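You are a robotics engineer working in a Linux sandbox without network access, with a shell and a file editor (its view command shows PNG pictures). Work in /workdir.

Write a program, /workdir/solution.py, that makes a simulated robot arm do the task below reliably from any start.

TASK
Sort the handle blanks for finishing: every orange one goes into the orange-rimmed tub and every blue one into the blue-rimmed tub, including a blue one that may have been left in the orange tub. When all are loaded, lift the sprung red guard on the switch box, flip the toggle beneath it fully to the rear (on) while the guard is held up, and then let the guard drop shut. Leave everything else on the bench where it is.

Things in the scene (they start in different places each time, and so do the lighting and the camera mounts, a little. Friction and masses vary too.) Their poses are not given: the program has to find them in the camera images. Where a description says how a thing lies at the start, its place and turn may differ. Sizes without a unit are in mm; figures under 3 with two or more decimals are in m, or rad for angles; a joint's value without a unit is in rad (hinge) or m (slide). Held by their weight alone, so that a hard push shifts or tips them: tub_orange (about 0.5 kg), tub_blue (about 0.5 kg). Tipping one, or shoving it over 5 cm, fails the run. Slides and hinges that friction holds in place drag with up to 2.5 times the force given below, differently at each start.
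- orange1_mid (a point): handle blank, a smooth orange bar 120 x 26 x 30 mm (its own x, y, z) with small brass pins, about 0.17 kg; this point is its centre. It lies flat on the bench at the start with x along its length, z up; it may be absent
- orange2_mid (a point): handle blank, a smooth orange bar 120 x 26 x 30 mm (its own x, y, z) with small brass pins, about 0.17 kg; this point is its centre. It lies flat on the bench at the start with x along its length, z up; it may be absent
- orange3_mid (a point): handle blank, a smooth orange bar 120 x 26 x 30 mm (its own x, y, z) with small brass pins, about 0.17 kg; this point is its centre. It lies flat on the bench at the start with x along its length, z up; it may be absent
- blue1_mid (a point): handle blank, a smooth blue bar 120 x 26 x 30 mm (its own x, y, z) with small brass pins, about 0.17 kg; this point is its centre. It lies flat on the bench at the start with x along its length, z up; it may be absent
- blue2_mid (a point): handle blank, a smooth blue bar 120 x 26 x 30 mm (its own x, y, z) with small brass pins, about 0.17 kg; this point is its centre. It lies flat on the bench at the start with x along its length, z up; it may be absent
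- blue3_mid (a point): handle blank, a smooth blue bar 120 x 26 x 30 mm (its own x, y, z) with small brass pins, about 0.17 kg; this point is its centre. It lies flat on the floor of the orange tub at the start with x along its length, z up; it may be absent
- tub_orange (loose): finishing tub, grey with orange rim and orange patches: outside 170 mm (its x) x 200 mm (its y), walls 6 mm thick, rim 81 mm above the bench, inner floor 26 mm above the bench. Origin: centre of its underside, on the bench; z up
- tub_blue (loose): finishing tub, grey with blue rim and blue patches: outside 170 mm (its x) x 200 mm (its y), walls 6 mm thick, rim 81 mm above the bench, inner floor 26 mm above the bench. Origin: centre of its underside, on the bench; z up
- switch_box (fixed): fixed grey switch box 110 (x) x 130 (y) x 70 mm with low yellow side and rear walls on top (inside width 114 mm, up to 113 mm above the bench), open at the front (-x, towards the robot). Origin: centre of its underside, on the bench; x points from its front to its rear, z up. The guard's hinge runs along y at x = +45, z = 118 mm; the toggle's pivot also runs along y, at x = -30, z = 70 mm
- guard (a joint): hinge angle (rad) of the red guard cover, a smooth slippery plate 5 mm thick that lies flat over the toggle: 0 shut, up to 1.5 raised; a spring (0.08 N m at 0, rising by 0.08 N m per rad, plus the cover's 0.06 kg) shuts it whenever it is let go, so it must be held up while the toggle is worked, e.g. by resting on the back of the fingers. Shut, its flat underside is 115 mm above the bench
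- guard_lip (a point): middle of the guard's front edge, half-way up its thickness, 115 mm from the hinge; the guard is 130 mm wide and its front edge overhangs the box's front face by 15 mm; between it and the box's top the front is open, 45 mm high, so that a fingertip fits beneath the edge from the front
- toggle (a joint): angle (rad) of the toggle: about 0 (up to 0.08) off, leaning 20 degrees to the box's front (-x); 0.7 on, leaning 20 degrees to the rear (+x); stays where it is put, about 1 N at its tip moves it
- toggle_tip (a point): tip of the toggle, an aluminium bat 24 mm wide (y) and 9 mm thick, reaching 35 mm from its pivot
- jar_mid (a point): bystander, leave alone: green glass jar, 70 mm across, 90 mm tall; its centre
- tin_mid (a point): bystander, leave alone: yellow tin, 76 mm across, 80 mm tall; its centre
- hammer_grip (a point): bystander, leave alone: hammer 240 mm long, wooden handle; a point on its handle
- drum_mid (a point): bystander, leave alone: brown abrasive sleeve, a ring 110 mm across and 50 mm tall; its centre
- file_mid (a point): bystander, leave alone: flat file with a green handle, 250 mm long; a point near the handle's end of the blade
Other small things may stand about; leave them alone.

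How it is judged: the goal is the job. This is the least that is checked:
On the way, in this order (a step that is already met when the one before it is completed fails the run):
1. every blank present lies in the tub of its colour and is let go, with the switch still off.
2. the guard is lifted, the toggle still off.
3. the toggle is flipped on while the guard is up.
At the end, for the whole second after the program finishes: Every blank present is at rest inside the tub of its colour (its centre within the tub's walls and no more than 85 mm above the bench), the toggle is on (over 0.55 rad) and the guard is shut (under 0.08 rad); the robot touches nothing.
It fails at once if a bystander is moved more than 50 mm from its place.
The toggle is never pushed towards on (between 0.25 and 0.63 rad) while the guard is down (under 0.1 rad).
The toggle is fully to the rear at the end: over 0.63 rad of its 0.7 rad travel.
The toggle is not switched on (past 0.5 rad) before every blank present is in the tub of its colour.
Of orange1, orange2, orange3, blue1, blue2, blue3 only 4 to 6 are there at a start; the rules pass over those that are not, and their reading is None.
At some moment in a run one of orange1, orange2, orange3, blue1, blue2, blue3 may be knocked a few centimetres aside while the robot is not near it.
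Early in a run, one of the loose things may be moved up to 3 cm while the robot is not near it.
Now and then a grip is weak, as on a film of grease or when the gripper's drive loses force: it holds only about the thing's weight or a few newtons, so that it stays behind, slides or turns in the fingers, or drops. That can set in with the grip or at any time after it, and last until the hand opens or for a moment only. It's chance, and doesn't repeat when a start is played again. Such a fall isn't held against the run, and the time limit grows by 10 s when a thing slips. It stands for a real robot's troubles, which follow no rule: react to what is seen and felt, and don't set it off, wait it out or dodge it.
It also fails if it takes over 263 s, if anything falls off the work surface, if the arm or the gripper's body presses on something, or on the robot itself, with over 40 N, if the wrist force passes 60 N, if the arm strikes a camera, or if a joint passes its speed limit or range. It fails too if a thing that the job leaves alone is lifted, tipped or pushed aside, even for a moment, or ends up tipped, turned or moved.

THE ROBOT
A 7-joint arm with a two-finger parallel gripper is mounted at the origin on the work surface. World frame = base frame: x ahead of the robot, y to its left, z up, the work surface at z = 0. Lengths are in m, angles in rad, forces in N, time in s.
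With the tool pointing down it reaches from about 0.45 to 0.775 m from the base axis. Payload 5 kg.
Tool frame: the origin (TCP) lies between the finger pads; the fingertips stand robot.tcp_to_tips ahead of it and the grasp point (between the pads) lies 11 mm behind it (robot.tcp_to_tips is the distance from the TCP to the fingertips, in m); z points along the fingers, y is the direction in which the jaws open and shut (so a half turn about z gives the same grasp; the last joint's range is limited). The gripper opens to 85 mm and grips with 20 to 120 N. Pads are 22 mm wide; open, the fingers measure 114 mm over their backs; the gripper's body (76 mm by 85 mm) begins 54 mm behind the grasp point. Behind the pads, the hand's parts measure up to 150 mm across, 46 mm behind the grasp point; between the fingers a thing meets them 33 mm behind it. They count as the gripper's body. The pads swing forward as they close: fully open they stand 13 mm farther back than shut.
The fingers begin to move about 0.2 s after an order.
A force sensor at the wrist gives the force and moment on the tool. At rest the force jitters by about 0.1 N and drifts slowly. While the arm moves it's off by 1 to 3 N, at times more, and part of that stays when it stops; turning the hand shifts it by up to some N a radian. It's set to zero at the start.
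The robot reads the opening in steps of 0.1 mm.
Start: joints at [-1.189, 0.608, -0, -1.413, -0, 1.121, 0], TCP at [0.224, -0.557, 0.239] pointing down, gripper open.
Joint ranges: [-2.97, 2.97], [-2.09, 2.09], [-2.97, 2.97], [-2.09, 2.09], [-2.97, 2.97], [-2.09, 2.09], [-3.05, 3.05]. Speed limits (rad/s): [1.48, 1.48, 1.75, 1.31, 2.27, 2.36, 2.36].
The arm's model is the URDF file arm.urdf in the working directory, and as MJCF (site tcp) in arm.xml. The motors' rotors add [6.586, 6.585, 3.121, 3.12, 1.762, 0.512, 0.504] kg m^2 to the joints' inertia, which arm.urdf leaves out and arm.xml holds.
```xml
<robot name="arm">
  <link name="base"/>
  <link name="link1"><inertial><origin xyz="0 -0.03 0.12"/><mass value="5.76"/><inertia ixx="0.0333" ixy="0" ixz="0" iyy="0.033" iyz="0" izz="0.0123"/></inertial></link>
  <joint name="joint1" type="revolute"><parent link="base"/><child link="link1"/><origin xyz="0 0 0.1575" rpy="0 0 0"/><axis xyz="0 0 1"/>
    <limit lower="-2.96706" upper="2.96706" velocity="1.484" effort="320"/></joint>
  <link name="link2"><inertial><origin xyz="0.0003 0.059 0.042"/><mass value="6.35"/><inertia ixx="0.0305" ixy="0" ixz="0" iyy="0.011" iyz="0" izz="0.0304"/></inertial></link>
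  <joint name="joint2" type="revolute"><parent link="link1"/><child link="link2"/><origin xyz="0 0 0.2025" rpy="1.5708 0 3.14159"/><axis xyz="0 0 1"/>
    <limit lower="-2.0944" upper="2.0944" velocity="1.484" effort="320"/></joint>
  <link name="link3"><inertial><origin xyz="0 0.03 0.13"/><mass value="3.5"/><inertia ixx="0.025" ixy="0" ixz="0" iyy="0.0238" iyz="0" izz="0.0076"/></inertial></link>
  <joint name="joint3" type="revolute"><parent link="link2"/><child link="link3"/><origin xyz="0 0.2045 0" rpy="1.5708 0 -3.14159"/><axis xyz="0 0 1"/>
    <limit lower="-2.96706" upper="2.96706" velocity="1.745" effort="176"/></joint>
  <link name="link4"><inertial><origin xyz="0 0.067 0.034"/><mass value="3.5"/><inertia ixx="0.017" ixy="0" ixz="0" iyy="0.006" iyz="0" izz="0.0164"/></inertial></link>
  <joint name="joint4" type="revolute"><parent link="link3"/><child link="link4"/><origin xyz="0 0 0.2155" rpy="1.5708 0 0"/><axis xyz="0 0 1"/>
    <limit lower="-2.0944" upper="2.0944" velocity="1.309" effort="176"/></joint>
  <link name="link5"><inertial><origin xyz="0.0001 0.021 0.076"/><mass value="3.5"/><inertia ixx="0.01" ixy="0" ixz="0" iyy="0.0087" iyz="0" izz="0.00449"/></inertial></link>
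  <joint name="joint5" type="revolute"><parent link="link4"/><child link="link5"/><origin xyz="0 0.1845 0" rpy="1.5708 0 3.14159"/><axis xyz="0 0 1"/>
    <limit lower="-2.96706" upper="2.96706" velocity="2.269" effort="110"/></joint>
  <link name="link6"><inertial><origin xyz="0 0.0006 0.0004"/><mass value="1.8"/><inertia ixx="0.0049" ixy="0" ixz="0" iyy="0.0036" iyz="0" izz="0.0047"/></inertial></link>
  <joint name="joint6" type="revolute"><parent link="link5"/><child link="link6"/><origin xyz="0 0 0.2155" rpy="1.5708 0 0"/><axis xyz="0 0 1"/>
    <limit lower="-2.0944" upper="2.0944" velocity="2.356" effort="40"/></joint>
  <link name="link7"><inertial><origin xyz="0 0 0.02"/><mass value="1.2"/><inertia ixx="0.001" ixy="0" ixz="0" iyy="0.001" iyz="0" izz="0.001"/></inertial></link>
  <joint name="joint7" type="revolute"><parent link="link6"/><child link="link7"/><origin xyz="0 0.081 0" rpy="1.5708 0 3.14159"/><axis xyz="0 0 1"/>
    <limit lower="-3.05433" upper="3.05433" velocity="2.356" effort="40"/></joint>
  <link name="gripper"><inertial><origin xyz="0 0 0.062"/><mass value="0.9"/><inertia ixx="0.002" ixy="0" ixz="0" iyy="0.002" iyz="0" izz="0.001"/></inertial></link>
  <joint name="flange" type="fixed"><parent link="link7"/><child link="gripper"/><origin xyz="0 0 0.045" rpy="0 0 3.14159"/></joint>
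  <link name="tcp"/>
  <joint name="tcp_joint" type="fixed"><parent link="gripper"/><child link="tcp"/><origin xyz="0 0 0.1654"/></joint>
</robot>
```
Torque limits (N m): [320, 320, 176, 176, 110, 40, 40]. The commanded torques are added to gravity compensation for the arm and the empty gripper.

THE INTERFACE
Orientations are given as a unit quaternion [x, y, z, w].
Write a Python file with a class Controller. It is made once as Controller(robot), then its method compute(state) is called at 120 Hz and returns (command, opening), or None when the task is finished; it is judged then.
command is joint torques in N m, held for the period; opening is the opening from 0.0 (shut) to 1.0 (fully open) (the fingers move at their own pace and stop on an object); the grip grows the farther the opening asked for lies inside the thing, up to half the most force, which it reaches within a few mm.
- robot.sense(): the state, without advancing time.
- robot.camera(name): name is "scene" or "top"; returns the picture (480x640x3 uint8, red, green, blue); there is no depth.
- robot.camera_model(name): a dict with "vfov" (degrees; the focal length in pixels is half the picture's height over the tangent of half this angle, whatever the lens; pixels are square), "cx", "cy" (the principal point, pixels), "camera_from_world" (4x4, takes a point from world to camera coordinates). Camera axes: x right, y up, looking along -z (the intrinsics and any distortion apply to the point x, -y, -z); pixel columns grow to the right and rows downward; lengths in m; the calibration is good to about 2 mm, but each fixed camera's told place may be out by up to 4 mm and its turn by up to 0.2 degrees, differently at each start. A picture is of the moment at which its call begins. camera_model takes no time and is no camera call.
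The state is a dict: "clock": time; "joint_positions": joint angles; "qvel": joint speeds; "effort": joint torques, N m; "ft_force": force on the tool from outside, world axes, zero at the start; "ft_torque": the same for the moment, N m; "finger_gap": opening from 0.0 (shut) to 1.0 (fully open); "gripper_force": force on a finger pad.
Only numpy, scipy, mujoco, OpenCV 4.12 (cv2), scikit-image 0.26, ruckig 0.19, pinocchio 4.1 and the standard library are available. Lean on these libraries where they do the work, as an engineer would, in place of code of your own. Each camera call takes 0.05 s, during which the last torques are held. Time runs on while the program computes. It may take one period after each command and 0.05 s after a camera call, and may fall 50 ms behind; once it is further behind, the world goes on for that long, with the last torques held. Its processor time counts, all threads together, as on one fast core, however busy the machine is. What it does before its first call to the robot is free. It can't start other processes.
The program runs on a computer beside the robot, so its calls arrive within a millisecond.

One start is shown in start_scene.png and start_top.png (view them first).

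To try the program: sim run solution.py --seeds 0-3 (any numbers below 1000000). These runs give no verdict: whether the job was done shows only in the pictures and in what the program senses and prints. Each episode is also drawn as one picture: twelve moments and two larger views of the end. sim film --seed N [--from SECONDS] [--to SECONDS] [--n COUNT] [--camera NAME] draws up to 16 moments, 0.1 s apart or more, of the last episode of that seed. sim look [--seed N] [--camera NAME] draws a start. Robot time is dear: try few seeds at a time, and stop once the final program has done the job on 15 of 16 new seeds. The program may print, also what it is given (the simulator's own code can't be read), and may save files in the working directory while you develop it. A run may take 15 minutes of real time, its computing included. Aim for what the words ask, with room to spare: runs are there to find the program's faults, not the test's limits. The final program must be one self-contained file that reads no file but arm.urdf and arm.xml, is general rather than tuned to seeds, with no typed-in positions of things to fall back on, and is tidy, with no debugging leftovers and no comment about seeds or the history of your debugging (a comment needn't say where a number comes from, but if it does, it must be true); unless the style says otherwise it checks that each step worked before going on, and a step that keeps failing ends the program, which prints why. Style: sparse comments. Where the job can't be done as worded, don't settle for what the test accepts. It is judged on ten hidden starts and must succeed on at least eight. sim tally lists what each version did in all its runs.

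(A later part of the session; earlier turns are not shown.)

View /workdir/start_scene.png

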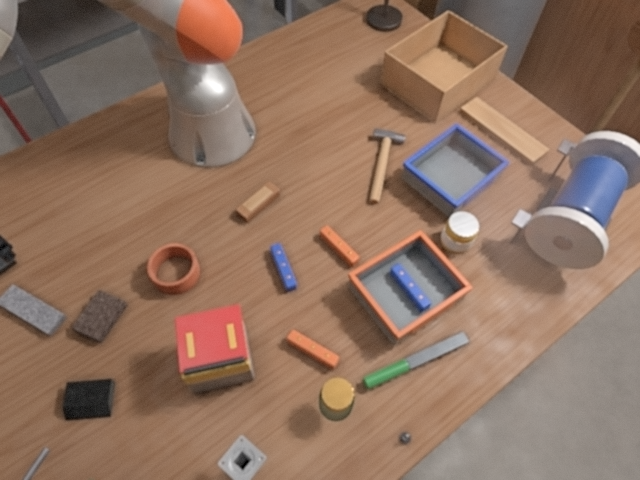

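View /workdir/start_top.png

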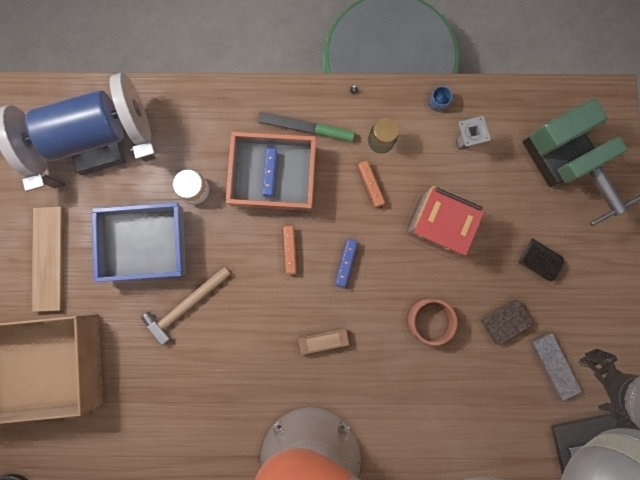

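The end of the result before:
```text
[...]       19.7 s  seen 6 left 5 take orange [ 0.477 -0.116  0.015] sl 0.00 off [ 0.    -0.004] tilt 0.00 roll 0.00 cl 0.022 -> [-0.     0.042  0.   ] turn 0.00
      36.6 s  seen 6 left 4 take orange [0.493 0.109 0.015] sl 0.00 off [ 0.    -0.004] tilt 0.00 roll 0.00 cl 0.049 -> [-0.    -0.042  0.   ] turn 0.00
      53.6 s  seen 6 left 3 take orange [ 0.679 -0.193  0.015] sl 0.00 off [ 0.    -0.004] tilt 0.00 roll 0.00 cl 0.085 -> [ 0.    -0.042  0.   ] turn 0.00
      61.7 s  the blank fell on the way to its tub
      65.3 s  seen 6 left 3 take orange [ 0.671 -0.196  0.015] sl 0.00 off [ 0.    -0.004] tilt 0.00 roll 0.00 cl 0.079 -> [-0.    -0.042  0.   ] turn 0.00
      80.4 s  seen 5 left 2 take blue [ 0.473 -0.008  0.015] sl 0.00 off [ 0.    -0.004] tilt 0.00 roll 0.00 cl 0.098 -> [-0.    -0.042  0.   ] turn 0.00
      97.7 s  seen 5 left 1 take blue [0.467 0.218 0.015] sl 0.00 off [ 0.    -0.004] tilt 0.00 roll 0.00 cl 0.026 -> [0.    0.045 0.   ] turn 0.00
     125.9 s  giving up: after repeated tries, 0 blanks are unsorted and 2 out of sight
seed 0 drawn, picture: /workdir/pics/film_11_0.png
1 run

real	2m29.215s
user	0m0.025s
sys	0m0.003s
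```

View /workdir/pics/film_11_0.png

```bash
cd /workdir; cat > lg.py <<'E'
import pickle,sys,numpy as np, solution as S, vt
np.set_printoptions(precision=1,suppress=True,linewidth=200)
log,pics=pickle.load(open(f'data/r{sys.argv[1]}.pkl','rb')); a=S.Arm(vt.R())
t0,t1,k=map(float,sys.argv[2:5])
for st,n,q in [l for l in log if t0<=l[0]['clock']<=t1][::int(k)]:
    print('%.2f'%st['clock'],a.pose(st['joint_positions'])[0]*1e3,'F',st['ft_force'],'T',st['ft_torque']*100,'gap %.1f gf %.1f'%(st['finger_gap']*85,st['gripper_force']),*n[2:5])
E
cat > pv.py <<'E'
import pickle,sys,cv2,numpy as np, solution as S, vt
log,pics=pickle.load(open(f'data/r{sys.argv[1]}.pkl','rb')); o=[]
for t in map(float,sys.argv[2:]):
    i=min([i for i,p in enumerate(pics[:-1]) if p[1]=='top' and pics[i+1][1]=='scene'],key=lambda i:abs(pics[i][0]-t))
    b=S.Bench(*[S.View(*p[2:]) for p in pics[i:i+2]]); o.append(vt.draw(b,[p[2] for p in pics[i:i+2]]))
    print(pics[i][0],[(k.colour,k.centre,round(float(k.slope),2),bool(b.is_sorted(k))) for k in b.blanks])
cv2.imwrite('pics/z.png',np.vstack(o))
E
python lg.py 172780532 9 17 20;  python lg.py 172780532 58.5 62 12; python pv.py 172780532 53 120
```

View /workdir/pics/z.png

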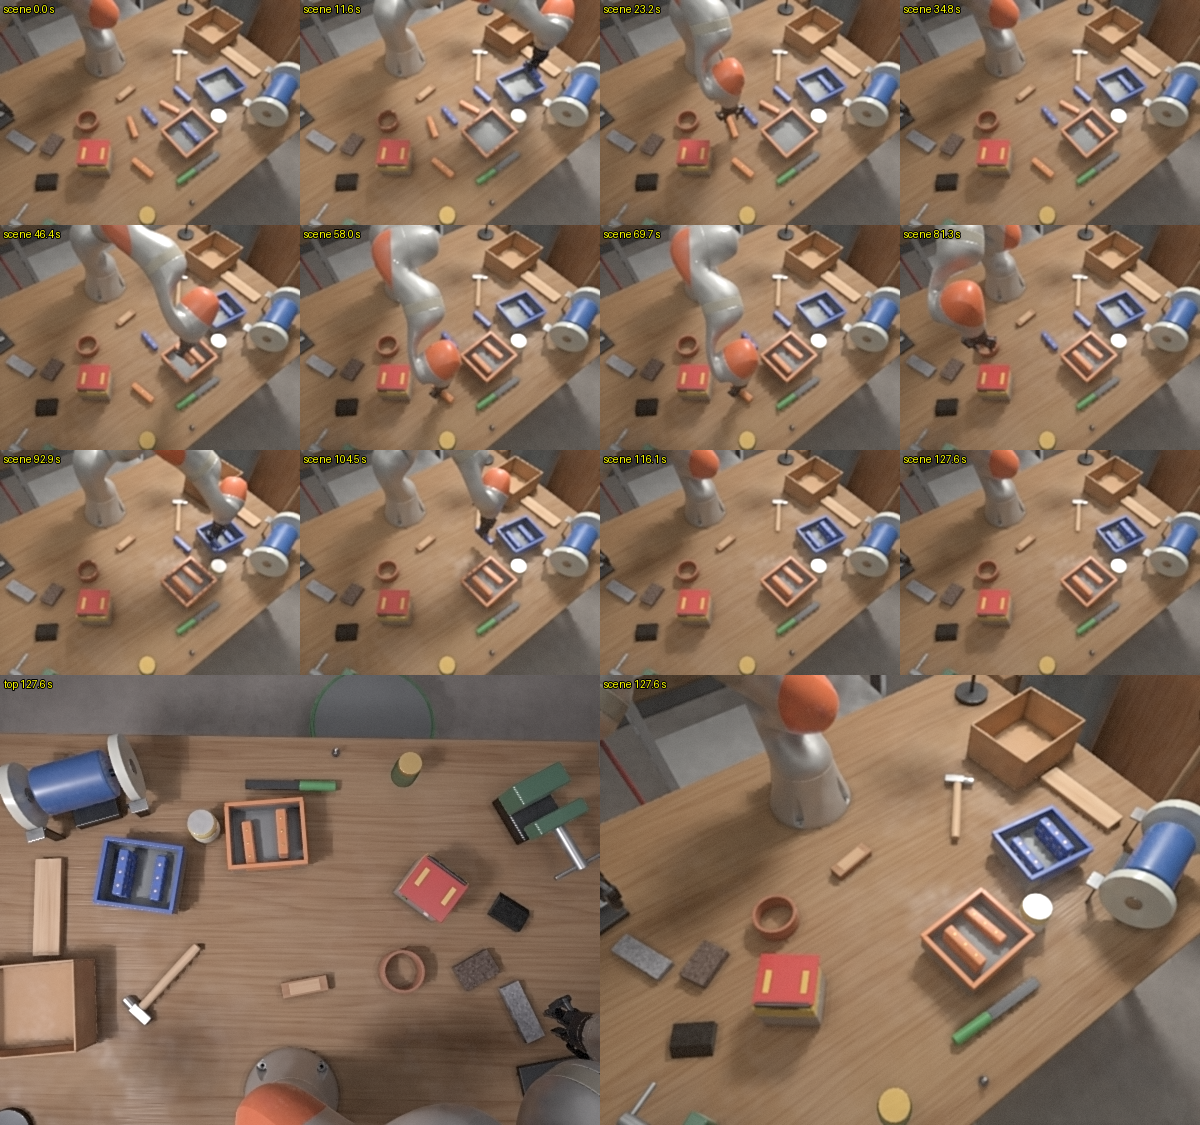

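```text
9.00 [678.6  91.8  94.8] F [-0.8 -0.6 -0.7] T [1.2 2.8 2.9] gap 24.6 gf 59.3 pick:711 rise:591 line:588
9.17 [678.6  91.6 114.7] F [-0.7 -0.4 -1.8] T [ 0.4  3.3 -0.2] gap 24.6 gf 59.3 pick:711 rise:591 line:588
9.33 [678.6  91.7 134.7] F [-0.4 -0.5 -1.9] T [-0.9  2.9  0.4] gap 24.6 gf 59.3 pick:711 rise:591 line:588
9.50 [678.6  91.7 149.2] F [-0.8 -0.4  0.2] T [-1.8  1.5  1.7] gap 24.6 gf 59.3 pick:711 rise:591 line:588
9.67 [678.6  92.  149.9] F [-0.6 -1.5 -1. ] T [-5.5  2.2  0.5] gap 24.6 gf 59.3 put:724 swing:570 run:563
9.83 [678.  103.5 149.9] F [-0.5 -2.5 -1.2] T [-15.8  -0.7   0.3] gap 24.6 gf 59.3 put:724 swing:570 run:563
10.00 [674.9 141.5 150. ] F [ 0.  -1.4 -1.7] T [-15.9  -2.3  -0.1] gap 24.6 gf 59.3 put:724 swing:570 run:563
10.17 [664.6 205.8 150. ] F [-0.6  0.5 -1.8] T [-6.5 -4.  -0.3] gap 24.6 gf 59.3 put:724 swing:570 run:563
10.33 [644.3 280.5 150. ] F [ 0.8 -0.8 -2.1] T [-0.4 -2.8  1.6] gap 24.6 gf 59.3 put:724 swing:570 run:563
10.50 [615.8 352.4 150. ] F [-0.5  0.3  0. ] T [ 6.3  4.1 -1. ] gap 24.6 gf 59.3 put:724 swing:570 run:563
10.67 [587.5 407.1 150. ] F [-0.8  1.2  0.4] T [15.7  6.9  0.7] gap 24.6 gf 59.3 put:724 swing:570 run:563
10.83 [570.2 435.4 149.9] F [-2.4  1.4 -1.7] T [12.2 11.3  0.3] gap 24.5 gf 59.6 put:724 swing:570 run:563
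11.00 [566.2 441.6 149.9] F [-0.5 -0.3 -1.5] T [-2.2  2.9  0.9] gap 25.0 gf 42.4 put:724 swing:570 run:563
11.17 [566.1 441.7 149.9] F [-0.9 -0.2 -1.2] T [-1.2  2.3  0.7] gap 25.0 gf 42.1 put:728 think:532 wait:528
11.33 [566.1 441.7 149.9] F [-0.7 -0.3 -1.2] T [0.4 0.6 2.5] gap 25.0 gf 42.1 put:728 think:532 wait:528
11.68 [566.2 441.8 149.5] F [-0.8 -0.7  0.2] T [-1.2  2.   2.7] gap 25.0 gf 42.1 put:733 line:588 follow:582
11.84 [566.1 441.8 141.7] F [-0.9 -0.5 -1.1] T [-0.6  2.9  0.9] gap 25.0 gf 42.1 put:733 line:588 follow:582
12.01 [566.1 441.8 133.3] F [-0.9 -0.4 -1.4] T [0.7 3.5 0.8] gap 25.0 gf 42.1 put:733 line:588 follow:582
12.18 [566.2 441.8 125. ] F [-0.7  0.1 -1.4] T [ 2.   4.7 -0.8] gap 25.0 gf 42.1 put:733 line:588 follow:582
12.34 [566.2 441.8 116.7] F [-0.8  0.5 -0.9] T [2.7 2.3 0.1] gap 25.0 gf 42.1 put:733 line:588 follow:582
12.51 [566.2 441.8 108.4] F [-0.8  0.6 -1.4] T [-0.7  0.7  0.7] gap 25.0 gf 42.1 put:733 line:588 follow:582
12.68 [566.1 441.8 100. ] F [-0.9 -0.4 -1.4] T [-0.7  2.7  0.8] gap 25.0 gf 42.1 put:733 line:588 follow:582
12.84 [566.2 441.8  91.8] F [-0.8 -0.  -0.7] T [1.3 0.5 1.3] gap 25.0 gf 42.1 put:733 line:588 follow:582
13.01 [566.2 441.7  83.4] F [-0.5 -0.9 -1.2] T [-1.6 -0.3 -0.5] gap 25.0 gf 42.1 put:733 line:588 follow:582
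13.18 [566.1 441.8  75.1] F [-0.7 -0.1 -0.8] T [ 0.3  3.9 -0.4] gap 25.0 gf 42.1 put:733 line:588 follow:582
13.34 [566.1 441.7  66.7] F [-0.4 -0.4 -1. ] T [-1.1  0.6  0.8] gap 25.0 gf 42.1 put:733 line:588 follow:582
13.51 [566.1 441.7  58.4] F [-0.8  0.1 -1.1] T [0.6 1.1 1.4] gap 25.0 gf 42.1 put:733 line:588 follow:582
13.68 [566.1 441.7  50. ] F [-0.6 -0.1 -1.1] T [-2.1  2.8  1.8] gap 25.0 gf 42.1 put:733 line:588 follow:582
13.84 [566.1 441.7  42.4] F [-0.8 -0.5 -2.6] T [-1.4 -0.1 -0.1] gap 25.0 gf 42.1 put:733 line:588 follow:582
14.01 [566.1 441.7  41.2] F [-1.1 -0.2 -1.1] T [-0.3  4.3  1.6] gap 25.0 gf 42.1 put:734 line:588 follow:582
14.18 [566.1 441.7  38.7] F [-0.7  0.1 -1. ] T [-0.6 -0.7  3.4] gap 25.0 gf 42.1 put:734 line:588 follow:582
14.34 [566.2 441.7  37.2] F [-0.8  0.1 -0.9] T [1.4 3.7 2.2] gap 25.0 gf 40.6 put:738 grip:595 wait:528
14.51 [566.  441.7  37.3] F [-0.5 -0.3  0.4] T [-1.  -0.9  1.9] gap 27.4 gf 0.0 put:738 grip:595 wait:528
14.68 [566.1 441.6  37.3] F [-0.7 -0.3  0.2] T [-2.   3.8  0.3] gap 32.0 gf 0.0 put:738 grip:598 wait:528
14.84 [566.1 441.7  38.8] F [-0.9 -0.2 -2.1] T [-1.7  1.   0.5] gap 32.0 gf 0.0 rise:591 line:588 follow:582
15.01 [566.2 441.7  60.7] F [-1.2 -1.  -1.4] T [-1.8  1.1  1.2] gap 32.0 gf 0.0 rise:591 line:588 follow:582
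15.18 [566.2 441.8  93.9] F [-1.1  0.6  0.2] T [-0.1  3.4 -1.2] gap 32.0 gf 0.0 rise:591 line:588 follow:582
15.34 [566.2 441.7 127.2] F [-1.1 -0.6 -0.3] T [-2.5  0.8  0.7] gap 32.0 gf 0.0 rise:591 line:588 follow:582
15.51 [566.2 441.7 148.5] F [-0.8 -0.1  1.8] T [0.2 2.7 1.5] gap 32.0 gf 0.0 rise:591 line:588 follow:582
15.68 [566.3 441.5 150. ] F [-1.   0.8 -0.1] T [6.1 4.9 1.9] gap 32.0 gf 0.0 survey:637 swing:570 run:563
15.84 [577.2 424.6 151.5] F [-2.4  4.5 -0.3] T [20.  15.7  2.2] gap 32.0 gf 0.0 survey:637 swing:570 run:563
16.01 [613.5 359.4 157. ] F [-2.4  4.5  1.9] T [23.9  5.8  1. ] gap 32.0 gf 0.0 survey:637 swing:570 run:563
16.18 [656.9 246.5 165.7] F [0.7 0.5 0.5] T [ 5.4 -7.6  1.1] gap 32.0 gf 0.0 survey:637 swing:570 run:563
16.34 [680.5 119.8 174.9] F [ 2.6 -1.2  0.1] T [-1.3 -8.6 -0.3] gap 32.0 gf 0.0 survey:637 swing:570 run:563
16.51 [679.8  -7.2 183.7] F [1.7 1.1 1.4] T [ 0.7 -6.9  0. ] gap 32.0 gf 0.0 survey:637 swing:570 run:563
16.68 [ 655.6 -129.9  192.2] F [0.4 1.4 1.5] T [-0.4 -8.2  2. ] gap 32.0 gf 0.0 survey:637 swing:570 run:563
16.84 [ 609.4 -243.9  200.2] F [ 2.6 -0.7 -0. ] T [-5.5 -8.5 -1.5] gap 32.0 gf 0.0 survey:637 swing:570 run:563
58.50 [ 678.9 -193.5   11. ] F [-0.8 -0.1  0.3] T [0.1 1.1 1.8] gap 46.0 gf 0.0 pick:706 grip:595 wait:528
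58.60 [ 678.9 -193.5   11. ] F [-0.8 -0.1  0.4] T [1.1 3.2 0.7] gap 46.0 gf 0.0 pick:706 grip:595 wait:528
58.70 [ 678.9 -193.5   11. ] F [-0.7 -0.   0.2] T [0.7 1.2 1.5] gap 45.5 gf 0.0 pick:706 grip:595 wait:528
58.80 [ 678.9 -193.5   11. ] F [-0.7 -0.3  0.3] T [-0.8  1.9  0.8] gap 31.5 gf 0.0 pick:706 grip:598 wait:528
58.90 [ 679.  -193.6   11.3] F [-1.5 -0.6  5.8] T [-14.8  13.4   2.6] gap 24.5 gf 61.1 pick:706 grip:598 wait:528
59.00 [ 679.  -193.6   11.3] F [-1.4  0.2  4.8] T [ 6.5 15.9  1.3] gap 24.5 gf 61.0 pick:706 grip:598 wait:528
59.10 [ 679.  -193.6   11.2] F [-0.3 -0.4 -0.2] T [-4.1 -2.3  1.8] gap 24.5 gf 60.6 pick:711 rise:591 line:588
59.20 [ 678.9 -193.5   14.4] F [-0.8  0.6 -3.4] T [2.1 3.  2.3] gap 24.5 gf 60.4 pick:711 rise:591 line:588
59.30 [ 678.9 -193.5   24.9] F [-0.5  0.4 -1.2] T [-1.3  3.3 -1.8] gap 24.5 gf 60.4 pick:711 rise:591 line:588
59.40 [ 678.9 -193.4   36.8] F [-0.2  0.  -0.5] T [-0.5  2.2  0.8] gap 24.5 gf 60.4 pick:711 rise:591 line:588
59.50 [ 678.9 -193.5   48.8] F [-1.5 -1.1 -0.6] T [-1.   3.5  0.5] gap 24.5 gf 60.4 pick:711 rise:591 line:588
59.60 [ 678.9 -193.5   60.8] F [-0.9 -0.4 -1.1] T [ 0.9  0.4 -0.8] gap 24.5 gf 60.4 pick:711 rise:591 line:588
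59.70 [ 678.9 -193.5   72.8] F [-0.1  0.1 -1.1] T [-1.7  0.6  1.5] gap 24.5 gf 60.4 pick:711 rise:591 line:588
59.80 [ 678.8 -193.5   84.8] F [-2.  -0.2 -1.8] T [-1.2  3.6  1.7] gap 24.5 gf 60.4 pick:711 rise:591 line:588
59.90 [ 678.9 -193.5   96.9] F [-0.1 -0.3 -1.7] T [0.1 2.6 0.7] gap 24.5 gf 60.4 pick:711 rise:591 line:588
60.00 [ 678.9 -193.5  108.8] F [-0.4  0.3 -1.8] T [1.5 1.5 0.6] gap 24.5 gf 60.4 pick:711 rise:591 line:588
60.10 [ 678.9 -193.5  120.9] F [-0.  -0.9 -1.5] T [2.5 2.1 0.9] gap 24.5 gf 60.4 pick:711 rise:591 line:588
60.20 [ 678.9 -193.5  132.9] F [-0.5  0.4 -0.7] T [-1.6  4.4  0.4] gap 25.5 gf 17.1 pick:711 rise:591 line:588
60.30 [ 678.9 -193.4  144.2] F [-0.4  0.5  0.4] T [4.3 3.3 0.7] gap 25.5 gf 14.1 pick:711 rise:591 line:588
60.40 [ 678.9 -193.4  149.6] F [-1.  -0.1  0. ] T [ 0.4  3.3 -0.1] gap 25.5 gf 11.7 pick:711 rise:591 line:588
60.50 [ 678.9 -193.5  149.9] F [-0.9 -0.3 -0.3] T [-1.7  3.   0.2] gap 19.6 gf 0.0 put:724 swing:570 run:563
60.60 [ 679.1 -192.1  150. ] F [-0.7 -1.3 -0.3] T [-6.7  2.   1. ] gap 3.6 gf 0.0 put:724 swing:570 run:563
60.70 [ 680.2 -185.3  150. ] F [-0.9 -2.1 -0.6] T [-10.4   4.5   0.3] gap 0.0 gf 0.0 put:724 swing:570 run:563
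60.80 [ 682.4 -170.3  150. ] F [-0.4 -2.3  0.6] T [-9.2  3.5  2.7] gap 0.0 gf 0.0 put:724 swing:570 run:563
60.90 [ 685.  -146.6  150. ] F [ 0.7 -2.3  0.6] T [-12.6  -0.3  -0.5] gap 0.0 gf 0.0 put:724 swing:570 run:563
61.00 [ 687.3 -115.1  150.1] F [ 0.2 -2.2  0.5] T [-7.3 -2.7  0.1] gap 0.0 gf 0.0 put:724 swing:570 run:563
61.10 [688.  -79.1 150.1] F [-0.1 -0.4 -0.2] T [-1.4  0.8  1.8] gap 0.0 gf 0.0 put:724 swing:570 run:563
61.20 [686.8 -43.4 150.1] F [-0.4  0.4 -0.2] T [2.8 1.6 0.8] gap 0.0 gf 0.0 put:724 swing:570 run:563
61.30 [684.2 -12.1 150.1] F [-0.4  1.5 -0.4] T [7.  0.1 0. ] gap 0.0 gf 0.0 put:724 swing:570 run:563
61.40 [681.2  11.3 150. ] F [-2.2  1.3  1. ] T [8.4 4.8 1.3] gap 0.0 gf 0.0 put:724 swing:570 run:563
61.50 [678.9  26.3 150. ] F [-1.3  1.   1. ] T [ 8.   3.7 -0. ] gap 0.0 gf 0.0 put:724 swing:570 run:563
61.60 [677.7  33.  150. ] F [-1.   0.9 -0. ] T [8.4 5.3 0.8] gap 0.0 gf 0.0 put:724 swing:570 run:563
61.70 [677.4  34.6 150. ] F [-0.7 -0.1 -0.1] T [1.1 2.8 1.3] gap 0.0 gf 0.0 put:724 swing:570 run:563
61.80 [677.4  34.6 150. ] F [-0.6  0.   0.2] T [0.9 0.1 1.1] gap 0.0 gf 0.0 rise:591 line:588 follow:582
61.90 [677.3  33.7 150.1] F [-0.4  1.7  0.3] T [8.9 1.  0.7] gap 0.0 gf 0.0 survey:637 swing:570 run:563
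62.00 [677.   24.3 151.1] F [-0.2  3.7 -0.5] T [17.3 -0.8 -0.4] gap 0.0 gf 0.0 survey:637 swing:570 run:563
52.1417 [('orange', array([0.649, 0.123, 0.041]), 0.0, True), ('orange', array([ 0.679, -0.193,  0.015]), 0.0, False), ('orange', array([0.674, 0.034, 0.041]), 0.0, True), ('blue', array([ 0.473, -0.008,  0.015]), 0.0, False), ('blue', array([0.467, 0.218, 0.015]), 0.0, False), ('blue', array([0.565, 0.444, 0.041]), 0.0, True)]
119.7917 [('orange', array([0.648, 0.123, 0.041]), 0.0, True), ('orange', array([0.676, 0.035, 0.062]), -0.07, True), ('blue', array([0.556, 0.36 , 0.041]), 0.0, True)]
```

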